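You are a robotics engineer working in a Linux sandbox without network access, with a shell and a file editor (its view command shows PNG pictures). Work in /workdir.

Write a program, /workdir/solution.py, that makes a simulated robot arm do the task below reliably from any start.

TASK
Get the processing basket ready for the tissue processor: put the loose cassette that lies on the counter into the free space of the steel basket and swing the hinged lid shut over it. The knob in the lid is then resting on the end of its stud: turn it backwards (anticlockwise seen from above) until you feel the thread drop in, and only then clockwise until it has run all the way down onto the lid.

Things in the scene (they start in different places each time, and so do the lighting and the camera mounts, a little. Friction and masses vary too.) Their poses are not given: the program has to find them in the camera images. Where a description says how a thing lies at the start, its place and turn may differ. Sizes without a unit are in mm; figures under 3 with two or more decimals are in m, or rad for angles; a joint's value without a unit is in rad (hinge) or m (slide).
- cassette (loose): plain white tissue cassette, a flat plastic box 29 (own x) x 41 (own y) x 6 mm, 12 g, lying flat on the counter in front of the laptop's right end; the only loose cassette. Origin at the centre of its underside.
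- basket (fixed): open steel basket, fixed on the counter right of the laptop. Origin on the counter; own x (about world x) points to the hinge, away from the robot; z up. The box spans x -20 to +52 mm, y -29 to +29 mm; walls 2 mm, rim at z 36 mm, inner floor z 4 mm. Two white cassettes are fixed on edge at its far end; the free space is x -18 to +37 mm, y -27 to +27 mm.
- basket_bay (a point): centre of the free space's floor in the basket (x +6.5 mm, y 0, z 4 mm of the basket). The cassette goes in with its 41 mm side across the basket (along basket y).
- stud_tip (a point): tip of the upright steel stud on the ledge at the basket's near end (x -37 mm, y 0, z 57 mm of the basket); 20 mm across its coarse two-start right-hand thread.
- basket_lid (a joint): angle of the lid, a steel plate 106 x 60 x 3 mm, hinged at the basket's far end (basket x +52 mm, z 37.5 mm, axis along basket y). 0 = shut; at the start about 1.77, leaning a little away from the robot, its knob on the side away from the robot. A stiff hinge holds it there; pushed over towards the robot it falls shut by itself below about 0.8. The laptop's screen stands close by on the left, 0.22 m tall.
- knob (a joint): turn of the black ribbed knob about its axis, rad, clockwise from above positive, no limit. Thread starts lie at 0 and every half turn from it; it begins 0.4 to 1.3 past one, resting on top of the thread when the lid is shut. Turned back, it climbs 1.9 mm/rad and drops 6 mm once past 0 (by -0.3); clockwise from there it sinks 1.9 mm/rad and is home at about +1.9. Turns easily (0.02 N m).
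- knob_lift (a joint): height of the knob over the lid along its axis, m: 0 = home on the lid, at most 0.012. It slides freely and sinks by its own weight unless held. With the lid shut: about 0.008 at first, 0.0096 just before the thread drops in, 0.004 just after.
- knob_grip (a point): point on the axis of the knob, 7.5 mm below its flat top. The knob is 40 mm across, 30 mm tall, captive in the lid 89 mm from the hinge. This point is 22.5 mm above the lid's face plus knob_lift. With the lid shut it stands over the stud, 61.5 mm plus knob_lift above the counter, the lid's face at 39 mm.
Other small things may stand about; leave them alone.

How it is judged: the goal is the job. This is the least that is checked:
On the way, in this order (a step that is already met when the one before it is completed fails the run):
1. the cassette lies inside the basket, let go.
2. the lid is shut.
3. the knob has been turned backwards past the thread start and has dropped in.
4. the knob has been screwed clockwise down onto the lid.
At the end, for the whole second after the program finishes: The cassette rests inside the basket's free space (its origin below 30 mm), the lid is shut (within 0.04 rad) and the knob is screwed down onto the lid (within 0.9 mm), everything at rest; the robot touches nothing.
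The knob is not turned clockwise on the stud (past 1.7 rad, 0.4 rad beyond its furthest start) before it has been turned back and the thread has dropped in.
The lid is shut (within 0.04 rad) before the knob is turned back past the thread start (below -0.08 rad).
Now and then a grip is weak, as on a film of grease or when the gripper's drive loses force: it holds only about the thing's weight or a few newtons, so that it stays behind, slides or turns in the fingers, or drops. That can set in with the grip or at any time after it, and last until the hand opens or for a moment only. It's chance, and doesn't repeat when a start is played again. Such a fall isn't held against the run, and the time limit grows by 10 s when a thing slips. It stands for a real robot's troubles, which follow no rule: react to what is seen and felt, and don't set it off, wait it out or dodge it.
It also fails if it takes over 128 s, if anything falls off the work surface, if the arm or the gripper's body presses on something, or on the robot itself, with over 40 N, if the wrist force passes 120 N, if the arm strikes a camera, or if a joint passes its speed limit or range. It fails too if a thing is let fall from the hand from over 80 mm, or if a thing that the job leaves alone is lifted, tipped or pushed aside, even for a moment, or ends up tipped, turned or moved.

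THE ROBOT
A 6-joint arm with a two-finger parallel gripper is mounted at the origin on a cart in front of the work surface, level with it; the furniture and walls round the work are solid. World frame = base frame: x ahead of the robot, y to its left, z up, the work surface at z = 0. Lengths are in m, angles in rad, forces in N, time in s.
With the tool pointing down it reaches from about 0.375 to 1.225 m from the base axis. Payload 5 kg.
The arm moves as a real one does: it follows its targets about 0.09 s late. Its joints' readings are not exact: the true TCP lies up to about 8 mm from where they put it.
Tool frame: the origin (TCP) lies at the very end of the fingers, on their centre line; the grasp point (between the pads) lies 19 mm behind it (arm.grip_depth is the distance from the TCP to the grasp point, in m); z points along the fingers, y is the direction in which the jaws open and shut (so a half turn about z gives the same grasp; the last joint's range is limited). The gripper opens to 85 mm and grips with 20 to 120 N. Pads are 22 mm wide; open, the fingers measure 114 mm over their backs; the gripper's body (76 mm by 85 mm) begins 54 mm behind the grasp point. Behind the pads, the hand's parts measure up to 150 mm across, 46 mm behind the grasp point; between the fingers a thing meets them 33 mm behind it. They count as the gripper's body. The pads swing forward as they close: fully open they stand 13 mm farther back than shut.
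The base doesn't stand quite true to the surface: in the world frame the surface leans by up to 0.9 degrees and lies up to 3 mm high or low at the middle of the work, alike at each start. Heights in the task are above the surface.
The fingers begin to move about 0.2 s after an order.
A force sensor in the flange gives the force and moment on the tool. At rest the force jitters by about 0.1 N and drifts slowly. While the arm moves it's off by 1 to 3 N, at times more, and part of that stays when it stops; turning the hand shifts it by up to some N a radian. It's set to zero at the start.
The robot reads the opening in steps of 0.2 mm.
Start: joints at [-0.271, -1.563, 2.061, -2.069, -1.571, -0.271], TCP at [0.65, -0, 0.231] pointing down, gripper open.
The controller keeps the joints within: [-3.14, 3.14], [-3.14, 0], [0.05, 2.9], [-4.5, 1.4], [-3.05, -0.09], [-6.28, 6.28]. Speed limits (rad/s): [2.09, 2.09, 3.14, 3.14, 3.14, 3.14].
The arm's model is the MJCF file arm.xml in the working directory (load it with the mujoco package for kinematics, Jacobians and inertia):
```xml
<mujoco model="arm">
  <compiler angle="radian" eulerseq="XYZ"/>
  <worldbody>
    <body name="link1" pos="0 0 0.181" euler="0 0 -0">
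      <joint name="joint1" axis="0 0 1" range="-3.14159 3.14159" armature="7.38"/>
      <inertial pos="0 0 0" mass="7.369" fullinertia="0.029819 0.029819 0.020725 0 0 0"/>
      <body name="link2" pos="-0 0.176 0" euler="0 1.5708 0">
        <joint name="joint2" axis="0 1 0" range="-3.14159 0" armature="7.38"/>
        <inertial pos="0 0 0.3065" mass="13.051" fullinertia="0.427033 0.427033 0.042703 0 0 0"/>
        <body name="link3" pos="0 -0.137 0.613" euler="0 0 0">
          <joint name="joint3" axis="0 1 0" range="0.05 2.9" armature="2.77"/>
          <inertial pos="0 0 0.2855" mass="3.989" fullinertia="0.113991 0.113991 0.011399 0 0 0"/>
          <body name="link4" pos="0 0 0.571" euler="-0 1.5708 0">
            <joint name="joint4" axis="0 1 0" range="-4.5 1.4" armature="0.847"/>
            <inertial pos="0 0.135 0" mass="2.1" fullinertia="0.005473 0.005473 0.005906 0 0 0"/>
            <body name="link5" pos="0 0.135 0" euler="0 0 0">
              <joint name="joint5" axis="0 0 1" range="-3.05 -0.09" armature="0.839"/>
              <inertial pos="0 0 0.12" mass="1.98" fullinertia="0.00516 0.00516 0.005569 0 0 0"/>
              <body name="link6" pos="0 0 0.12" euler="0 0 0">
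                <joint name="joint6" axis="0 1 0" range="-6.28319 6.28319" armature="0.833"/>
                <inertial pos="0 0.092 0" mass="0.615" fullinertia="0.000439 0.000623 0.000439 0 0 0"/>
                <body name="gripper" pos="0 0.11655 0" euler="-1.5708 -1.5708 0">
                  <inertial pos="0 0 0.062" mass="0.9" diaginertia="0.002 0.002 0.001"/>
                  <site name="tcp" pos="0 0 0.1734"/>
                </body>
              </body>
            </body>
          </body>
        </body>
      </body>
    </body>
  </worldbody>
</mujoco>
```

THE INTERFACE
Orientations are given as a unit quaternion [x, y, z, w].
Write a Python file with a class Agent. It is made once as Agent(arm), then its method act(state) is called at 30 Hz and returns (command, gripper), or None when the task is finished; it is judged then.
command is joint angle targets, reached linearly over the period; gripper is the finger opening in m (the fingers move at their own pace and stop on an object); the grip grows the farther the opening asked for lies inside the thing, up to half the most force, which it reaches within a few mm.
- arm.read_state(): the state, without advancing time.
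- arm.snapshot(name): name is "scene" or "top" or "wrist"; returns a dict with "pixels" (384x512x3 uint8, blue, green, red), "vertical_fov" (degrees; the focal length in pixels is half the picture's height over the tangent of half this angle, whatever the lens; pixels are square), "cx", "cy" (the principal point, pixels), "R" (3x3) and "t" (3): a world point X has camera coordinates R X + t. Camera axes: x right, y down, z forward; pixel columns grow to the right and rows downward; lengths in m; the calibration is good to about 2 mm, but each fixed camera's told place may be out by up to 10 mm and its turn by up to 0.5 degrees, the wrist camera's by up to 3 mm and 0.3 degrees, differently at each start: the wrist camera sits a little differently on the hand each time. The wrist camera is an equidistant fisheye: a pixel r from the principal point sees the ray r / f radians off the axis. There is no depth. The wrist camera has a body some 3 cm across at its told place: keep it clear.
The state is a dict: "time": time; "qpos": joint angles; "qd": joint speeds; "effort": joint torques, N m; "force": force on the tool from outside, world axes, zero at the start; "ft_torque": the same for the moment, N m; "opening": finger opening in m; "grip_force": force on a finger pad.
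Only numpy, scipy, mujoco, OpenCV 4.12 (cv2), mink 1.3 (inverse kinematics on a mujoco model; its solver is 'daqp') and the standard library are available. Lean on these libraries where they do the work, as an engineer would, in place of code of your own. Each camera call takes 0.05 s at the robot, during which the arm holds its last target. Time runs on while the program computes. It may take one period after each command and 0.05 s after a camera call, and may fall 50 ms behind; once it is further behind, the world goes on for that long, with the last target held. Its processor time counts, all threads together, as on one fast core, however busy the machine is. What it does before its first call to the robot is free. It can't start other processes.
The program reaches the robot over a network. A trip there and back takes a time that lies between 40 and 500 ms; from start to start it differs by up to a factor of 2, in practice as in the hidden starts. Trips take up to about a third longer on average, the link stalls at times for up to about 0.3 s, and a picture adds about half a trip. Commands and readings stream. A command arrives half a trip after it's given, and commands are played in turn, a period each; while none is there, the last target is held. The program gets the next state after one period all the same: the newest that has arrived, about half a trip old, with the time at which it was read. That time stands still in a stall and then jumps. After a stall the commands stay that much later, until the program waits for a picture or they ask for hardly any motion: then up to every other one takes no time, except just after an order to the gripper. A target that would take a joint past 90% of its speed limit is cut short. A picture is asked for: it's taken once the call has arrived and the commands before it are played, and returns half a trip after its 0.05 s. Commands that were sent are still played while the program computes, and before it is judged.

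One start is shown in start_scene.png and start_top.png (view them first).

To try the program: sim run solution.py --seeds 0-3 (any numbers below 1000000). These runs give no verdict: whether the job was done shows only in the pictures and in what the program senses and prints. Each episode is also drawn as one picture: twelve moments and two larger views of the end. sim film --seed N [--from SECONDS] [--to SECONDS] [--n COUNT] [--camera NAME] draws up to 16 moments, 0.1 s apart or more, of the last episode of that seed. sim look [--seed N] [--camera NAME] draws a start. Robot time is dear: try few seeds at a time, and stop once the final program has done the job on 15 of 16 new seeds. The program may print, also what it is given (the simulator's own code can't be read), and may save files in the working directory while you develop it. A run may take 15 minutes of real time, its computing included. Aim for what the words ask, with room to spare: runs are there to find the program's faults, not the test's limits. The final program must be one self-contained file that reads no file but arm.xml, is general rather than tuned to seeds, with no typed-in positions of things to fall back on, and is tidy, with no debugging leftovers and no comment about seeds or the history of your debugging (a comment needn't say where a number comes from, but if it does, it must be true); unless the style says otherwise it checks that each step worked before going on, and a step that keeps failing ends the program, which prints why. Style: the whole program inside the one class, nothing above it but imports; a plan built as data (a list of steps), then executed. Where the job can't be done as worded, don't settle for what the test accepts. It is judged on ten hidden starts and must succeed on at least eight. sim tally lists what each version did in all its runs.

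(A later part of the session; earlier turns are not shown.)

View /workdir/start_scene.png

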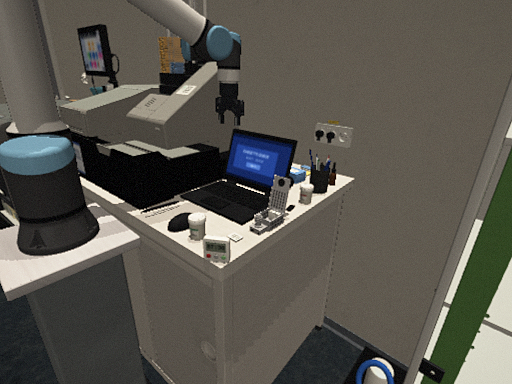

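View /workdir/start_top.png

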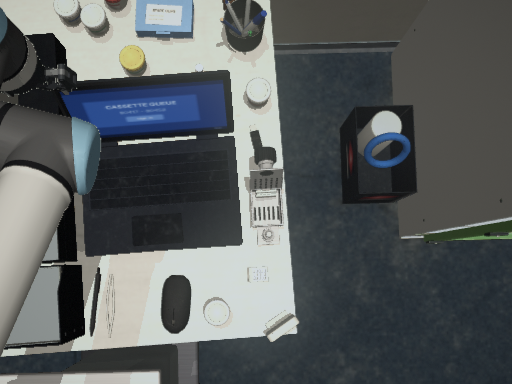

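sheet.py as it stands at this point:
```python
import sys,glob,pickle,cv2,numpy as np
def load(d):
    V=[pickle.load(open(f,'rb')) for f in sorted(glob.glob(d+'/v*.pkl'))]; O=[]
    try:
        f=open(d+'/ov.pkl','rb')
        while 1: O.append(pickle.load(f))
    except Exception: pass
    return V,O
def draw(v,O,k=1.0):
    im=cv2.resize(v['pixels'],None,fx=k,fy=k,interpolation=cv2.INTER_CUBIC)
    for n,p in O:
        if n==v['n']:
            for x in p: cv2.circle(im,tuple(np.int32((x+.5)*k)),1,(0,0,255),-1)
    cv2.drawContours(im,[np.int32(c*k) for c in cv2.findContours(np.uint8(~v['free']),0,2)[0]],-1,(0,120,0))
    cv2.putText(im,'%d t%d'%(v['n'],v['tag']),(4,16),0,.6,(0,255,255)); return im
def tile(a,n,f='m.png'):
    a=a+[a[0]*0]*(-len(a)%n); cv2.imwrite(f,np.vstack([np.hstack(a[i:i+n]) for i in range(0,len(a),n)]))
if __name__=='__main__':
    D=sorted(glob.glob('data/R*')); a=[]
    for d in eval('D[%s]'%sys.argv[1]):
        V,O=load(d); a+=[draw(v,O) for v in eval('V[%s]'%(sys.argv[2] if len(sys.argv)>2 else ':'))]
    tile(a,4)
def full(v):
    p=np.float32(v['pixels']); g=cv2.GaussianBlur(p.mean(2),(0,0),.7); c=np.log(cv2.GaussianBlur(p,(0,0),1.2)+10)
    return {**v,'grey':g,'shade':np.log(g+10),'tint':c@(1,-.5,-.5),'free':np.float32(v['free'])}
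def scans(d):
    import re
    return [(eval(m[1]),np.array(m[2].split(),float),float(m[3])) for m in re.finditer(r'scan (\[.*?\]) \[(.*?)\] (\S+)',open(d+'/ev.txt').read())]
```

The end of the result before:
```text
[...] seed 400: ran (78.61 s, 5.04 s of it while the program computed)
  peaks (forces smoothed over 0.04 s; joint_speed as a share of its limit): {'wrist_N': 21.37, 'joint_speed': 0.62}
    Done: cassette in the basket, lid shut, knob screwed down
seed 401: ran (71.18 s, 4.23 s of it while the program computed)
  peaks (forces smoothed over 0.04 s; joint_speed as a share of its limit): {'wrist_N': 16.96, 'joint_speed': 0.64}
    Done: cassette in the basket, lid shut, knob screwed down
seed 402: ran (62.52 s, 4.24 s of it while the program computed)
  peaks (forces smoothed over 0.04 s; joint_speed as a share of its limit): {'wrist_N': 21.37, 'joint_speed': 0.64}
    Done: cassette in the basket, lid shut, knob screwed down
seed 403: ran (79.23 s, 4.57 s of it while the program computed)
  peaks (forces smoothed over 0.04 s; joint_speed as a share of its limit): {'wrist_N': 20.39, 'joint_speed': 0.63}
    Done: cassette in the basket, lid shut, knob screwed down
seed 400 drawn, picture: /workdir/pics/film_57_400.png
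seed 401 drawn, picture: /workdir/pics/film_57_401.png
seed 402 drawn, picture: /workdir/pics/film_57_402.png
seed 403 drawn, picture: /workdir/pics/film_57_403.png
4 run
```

```bash
cd /workdir && sim run solution.py --seeds 404-407 | grep -v -e printed -e drawn
```

```text
seed 404: ran (80.91 s, 4.84 s of it while the program computed)
  peaks (forces smoothed over 0.04 s; joint_speed as a share of its limit): {'wrist_N': 18.54, 'joint_speed': 0.62}
    Done: cassette in the basket, lid shut, knob screwed down
seed 405: ran (64.63 s, 4.57 s of it while the program computed)
  peaks (forces smoothed over 0.04 s; joint_speed as a share of its limit): {'wrist_N': 14.8, 'joint_speed': 0.64}
    Done: cassette in the basket, lid shut, knob screwed down
seed 406: ran (73.33 s, 4.42 s of it while the program computed)
  peaks (forces smoothed over 0.04 s; joint_speed as a share of its limit): {'wrist_N': 18.05, 'joint_speed': 0.63}
    Done: cassette in the basket, lid shut, knob screwed down
seed 407: ran (79.73 s, 4.72 s of it while the program computed)
  peaks (forces smoothed over 0.04 s; joint_speed as a share of its limit): {'wrist_N': 20.98, 'joint_speed': 0.63}
    Done: cassette in the basket, lid shut, knob screwed down
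4 run
```

```bash
cd /workdir && sim run solution.py --seeds 408-411 | grep -v -e printed -e drawn; sim tally | tail -4
```

```text
seed 408: ran (82.92 s, 5.45 s of it while the program computed)
  peaks (forces smoothed over 0.04 s; joint_speed as a share of its limit): {'wrist_N': 23.69, 'joint_speed': 0.64}
    Done: cassette in the basket, lid shut, knob screwed down
seed 409: ran (87.84 s, 7.22 s of it while the program computed)
  peaks (forces smoothed over 0.04 s; joint_speed as a share of its limit): {'wrist_N': 19.27, 'joint_speed': 0.64}
    Done: cassette in the basket, lid shut, knob screwed down
seed 410: ran (73.77 s, 4.72 s of it while the program computed)
  peaks (forces smoothed over 0.04 s; joint_speed as a share of its limit): {'wrist_N': 21.72, 'joint_speed': 0.62}
    Done: cassette in the basket, lid shut, knob screwed down
seed 411: ran (85.76 s, 4.44 s of it while the program computed)
  peaks (forces smoothed over 0.04 s; joint_speed as a share of its limit): {'wrist_N': 21.78, 'joint_speed': 0.63}
    Done: cassette in the basket, lid shut, knob screwed down
4 run
version 22, e7.py: 1 runs, on seeds 118; peak wrist force 11 N, highest fall 42 mm, largest shift of a thing to be left alone 0 mm
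version 23, solution.py: 8 runs, on seeds 300-307; peak wrist force 22 N, highest fall 33 mm, largest shift of a thing to be left alone 0 mm
version 24, dev.py: 2 runs, on seeds 300,304; peak wrist force 2 N, highest fall 0 mm, largest shift of a thing to be left alone 0 mm
version 25, solution.py as it stands: 12 runs, on seeds 400-411; peak wrist force 24 N, highest fall 33 mm, largest shift of a thing to be left alone 0 mm
```

```bash
cd /workdir && sim run solution.py --seeds 412-415 | grep -v -e printed -e drawn; sim tally | tail -15; sim film --help 2>&1 | head -20
```

```text
seed 412: ran (68.77 s, 4.7 s of it while the program computed)
  peaks (forces smoothed over 0.04 s; joint_speed as a share of its limit): {'wrist_N': 18.0, 'joint_speed': 0.64}
    Done: cassette in the basket, lid shut, knob screwed down
seed 413: ran (76.65 s, 5.67 s of it while the program computed)
  peaks (forces smoothed over 0.04 s; joint_speed as a share of its limit): {'wrist_N': 21.47, 'joint_speed': 0.63}
    Done: cassette in the basket, lid shut, knob screwed down
seed 414: ran (80.04 s, 4.59 s of it while the program computed)
  peaks (forces smoothed over 0.04 s; joint_speed as a share of its limit): {'wrist_N': 17.87, 'joint_speed': 0.64}
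    Done: cassette in the basket, lid shut, knob screwed down
seed 415: ran (76.43 s, 4.91 s of it while the program computed)
  peaks (forces smoothed over 0.04 s; joint_speed as a share of its limit): {'wrist_N': 24.06, 'joint_speed': 0.64}
    Done: cassette in the basket, lid shut, knob screwed down
4 run
versions 1-13: 27 runs
version 14, dev.py: 1 runs, on seeds 7; peak wrist force 17 N, highest fall 23 mm, largest shift of a thing to be left alone 0 mm
version 15, e6.py: 1 runs, on seeds 99; peak wrist force 2 N, highest fall 0 mm, largest shift of a thing to be left alone 0 mm
version 16, e6.py: 1 runs, on seeds 99; peak wrist force 5 N, highest fall 0 mm, largest shift of a thing to be left alone 0 mm
version 17, e6.py: 1 runs, on seeds 99; peak wrist force 10 N, highest fall 0 mm, largest shift of a thing to be left alone 0 mm
version 18, dev.py: 2 runs, on seeds 4,26; peak wrist force 27 N, highest fall 27 mm, largest shift of a thing to be left alone 0 mm
version 19, dev.py: 3 runs, on seeds 13,25,48; peak wrist force 30 N, highest fall 29 mm, largest shift of a thing to be left alone 0 mm
version 20, dev.py: 3 runs, on seeds 48,200-201; peak wrist force 20 N, highest fall 20 mm, largest shift of a thing to be left alone 0 mm
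version 21, dev.py: 3 runs, on seeds 50,57,86; peak wrist force 25 N, highest fall 26 mm, largest shift of a thing to be left alone 0 mm
version 22, e7.py: 1 runs, on seeds 118; peak wrist force 11 N, highest fall 42 mm, largest shift of a thing to be left alone 0 mm
version 23, solution.py: 8 runs, on seeds 300-307; peak wrist force 22 N, highest fall 33 mm, largest shift of a thing to be left alone 0 mm
version 24, dev.py: 2 runs, on seeds 300,304; peak wrist force 2 N, highest fall 0 mm, largest shift of a thing to be left alone 0 mm
version 25, solution.py as it stands: 16 runs, on seeds 400-415; peak wrist force 24 N, highest fall 33 mm, largest shift of a thing to be left alone 0 mm
usage: sim film [-h] [--seed SEED] [--from START] [--to STOP] [--n N]
                [--camera CAMERA]

options:
  -h, --help       show this help message and exit
  --seed SEED
  --from START
  --to STOP
  --n N
  --camera CAMERA
```

```bash
cd /workdir && python - <<'E'
import glob,cv2
from sheet import tile
a=[]
for s in range(400,416):
    im=cv2.imread(sorted(glob.glob(f'pics/film_*_{s}.png'))[0]); r=cv2.resize(im[830:1070,770:990],None,fx=1.1,fy=1.1,interpolation=2); cv2.putText(r,str(s),(2,16),0,.6,(0,200,255),2); a.append(r)
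tile(a,8,'m1.png')
E
for s in $(seq 400 415); do sim film --seed $s --from 23 --to 45.5 --n 16 --camera wrist | tail -1; done > films.txt; cat films.txt | head -3; python -c "
import cv2,re;print(cv2.imread(re.search(r'/workdir\S+png',open('films.txt').read())[0]).shape)"
```

View /workdir/m1.png

```text
picture: /workdir/pics/part_5_400.png
picture: /workdir/pics/part_6_401.png
picture: /workdir/pics/part_7_402.png
(900, 1200, 3)
```

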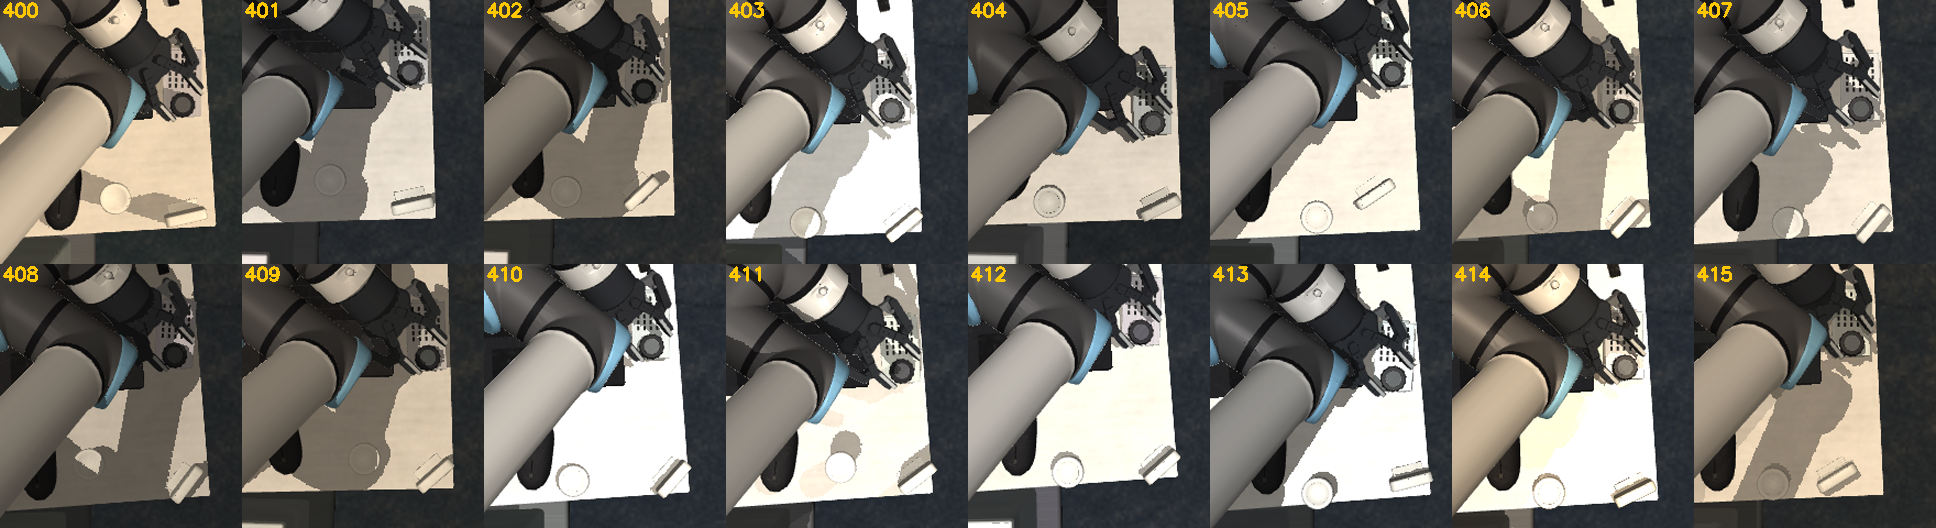

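```bash
cd /workdir && python - <<'E'
import glob,cv2,re,numpy as np
from sheet import *
R=[]
for d in sorted(glob.glob('data/R*'))[-14:-2]:
    R+=[v['pixels'] for v in load(d)[0] if v['tag']==4]
def f(im):
    g=np.log(cv2.resize(im,(48,36),interpolation=3).mean(2)+20)[8:26]; g-=g.mean(); return g/np.linalg.norm(g)
R=[f(r) for r in R]; a=[]
for p in re.findall(r'/workdir\S+png',open('films.txt').read()):
    im=cv2.imread(p); F=[im[y:y+225,x:x+300] for y in range(0,900,225) for x in range(0,1200,300)]
    b=max(F,key=lambda x:max((f(x)*r).sum() for r in R)); r=cv2.resize(b[50:160,90:230],None,fx=3,fy=3,interpolation=2); cv2.putText(r,p[-7:-4],(2,18),0,.7,(0,200,255),2); a.append(r)
tile(a,4,'m1.png')
E
md5sum solution.py; head -14 solution.py; grep -n -i -e seed -e debug -e 'open(' solution.py; grep -n '^[a-zA-Z]' solution.py | tail -2; python - <<'E'
import re;t=open('solution.py').read()
print([n for n in set(re.findall(r'def (\w+)',t)+re.findall(r'\b[A-Z_]{3,}\b',t)) if len(re.findall(r'\b%s\b'%n,t))<2])
E
```

View /workdir/m1.png

```text
424e3edc81a5f4a59e9aaf86009f6710  solution.py
from itertools import product

import cv2
import mink
import mujoco
import numpy as np
from scipy.interpolate import make_interp_spline
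from scipy.ndimage import map_coordinates, uniform_filter1d
from scipy.optimize import minimize
from scipy.spatial.transform import Rotation


class Agent:
    """Loads the cassette into the basket, shuts the lid and screws the knob down.
10:from scipy.spatial.transform import Rotation
13:class Agent:
['__init__', 'ZYX', 'TM_CCORR', 'INTER_AREA', 'act']
```

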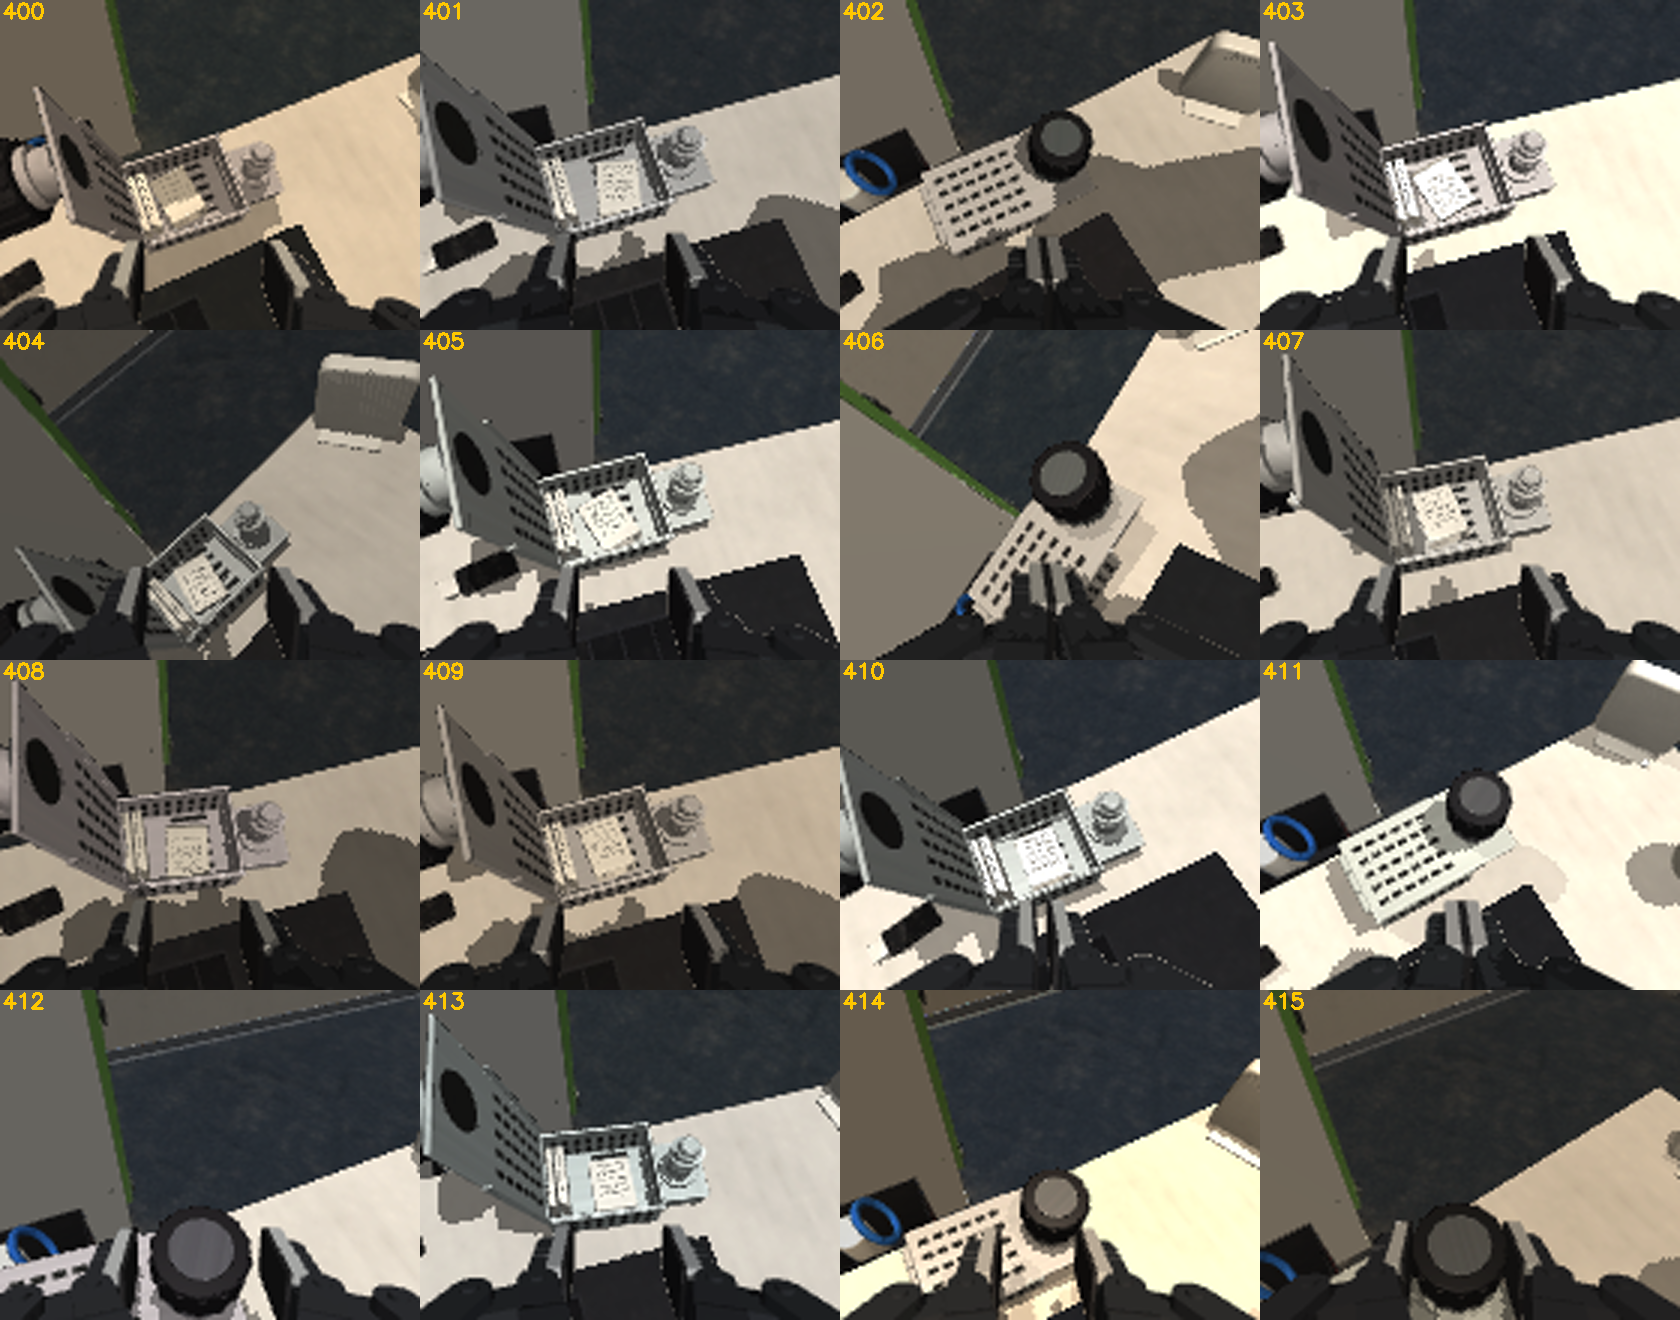

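```bash
cd /workdir && python - <<'E'
import glob,cv2,re
from sheet import tile
a=[]
for p in re.findall(r'/workdir\S+png',open('films.txt').read()):
    if p[-7:-4] in '402 406 411 412 414 415':
        im=cv2.imread(p); F=[im[y:y+225,x:x+300] for y in range(0,900,225) for x in range(0,1200,300)]
        for b in F[:11]:
            r=cv2.resize(b[50:200,90:230],None,fx=1.3,fy=1.3,interpolation=2); cv2.putText(r,p[-7:-4],(2,14),0,.5,(0,200,255)); a.append(r)
tile(a,11,'m1.png')
E
```

View /workdir/m1.png

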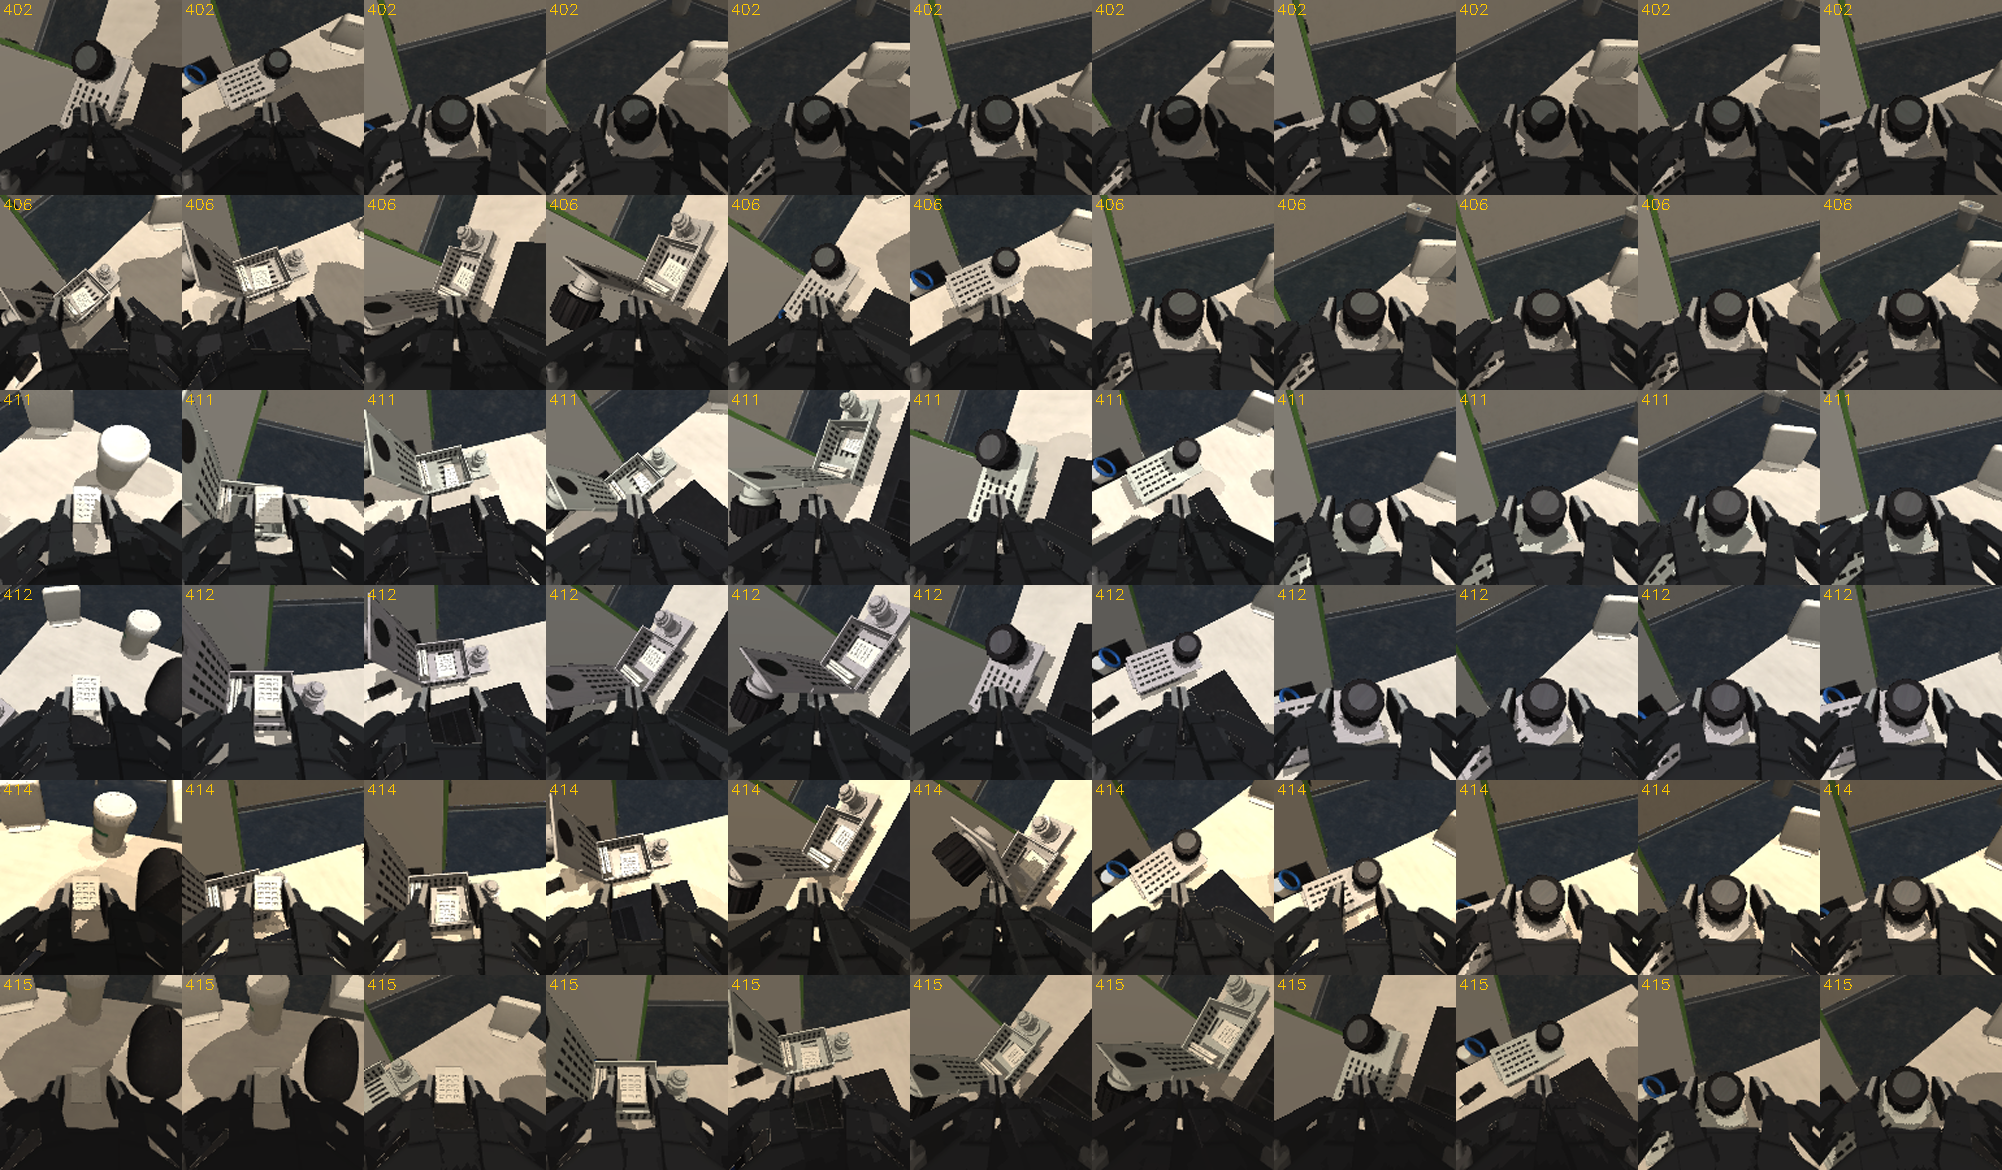

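```bash
cd /workdir && (sim film --seed 411 --from 24.6 --to 29.1 --n 16 --camera wrist; sim film --seed 402 --from 18 --to 21 --n 4 --camera wrist) > films2.txt; python - <<'E'
import cv2,re
from sheet import tile
P=re.findall(r'/workdir\S+png',open('films2.txt').read()); a=[]
for p,I in zip(P,((0,1,2,3,4,6,9,14),(0,1,2,3))):
    im=cv2.imread(p); print(im.shape); w=im.shape[1]//(4 if len(I)>4 or im.shape[0]<400 else 2); h=w*3//4
    F=[cv2.resize(im[y:y+h,x:x+w],(1050,788),interpolation=2) for y in range(0,im.shape[0],h) for x in range(0,im.shape[1],w)]
    a+=[F[i][180:620,310:790] for i in I]
tile(a,4,'m1.png')
E
```

View /workdir/m1.png

```text
(900, 1200, 3)
(900, 1200, 3)
```

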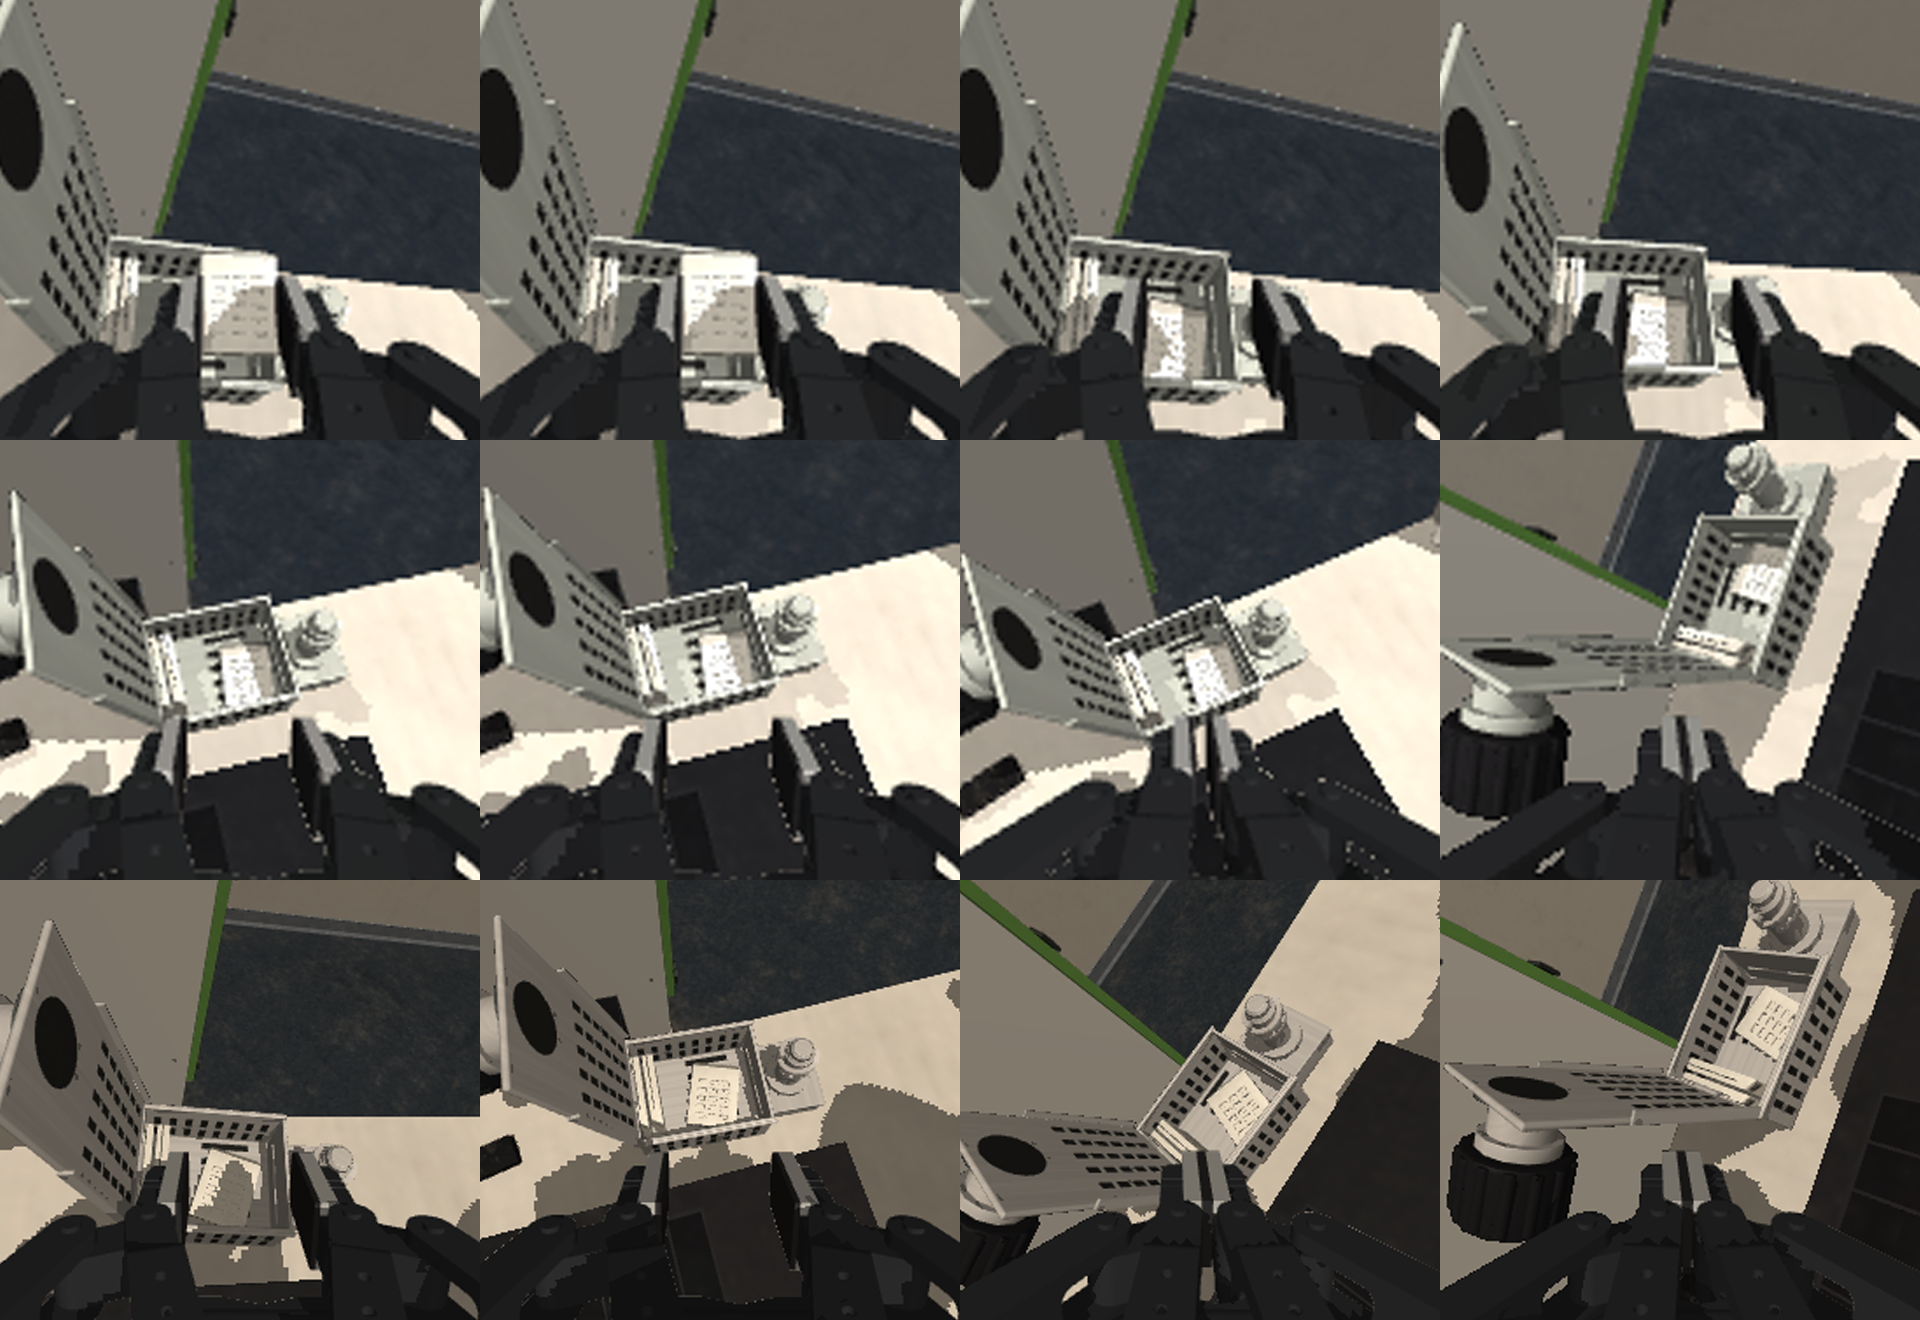

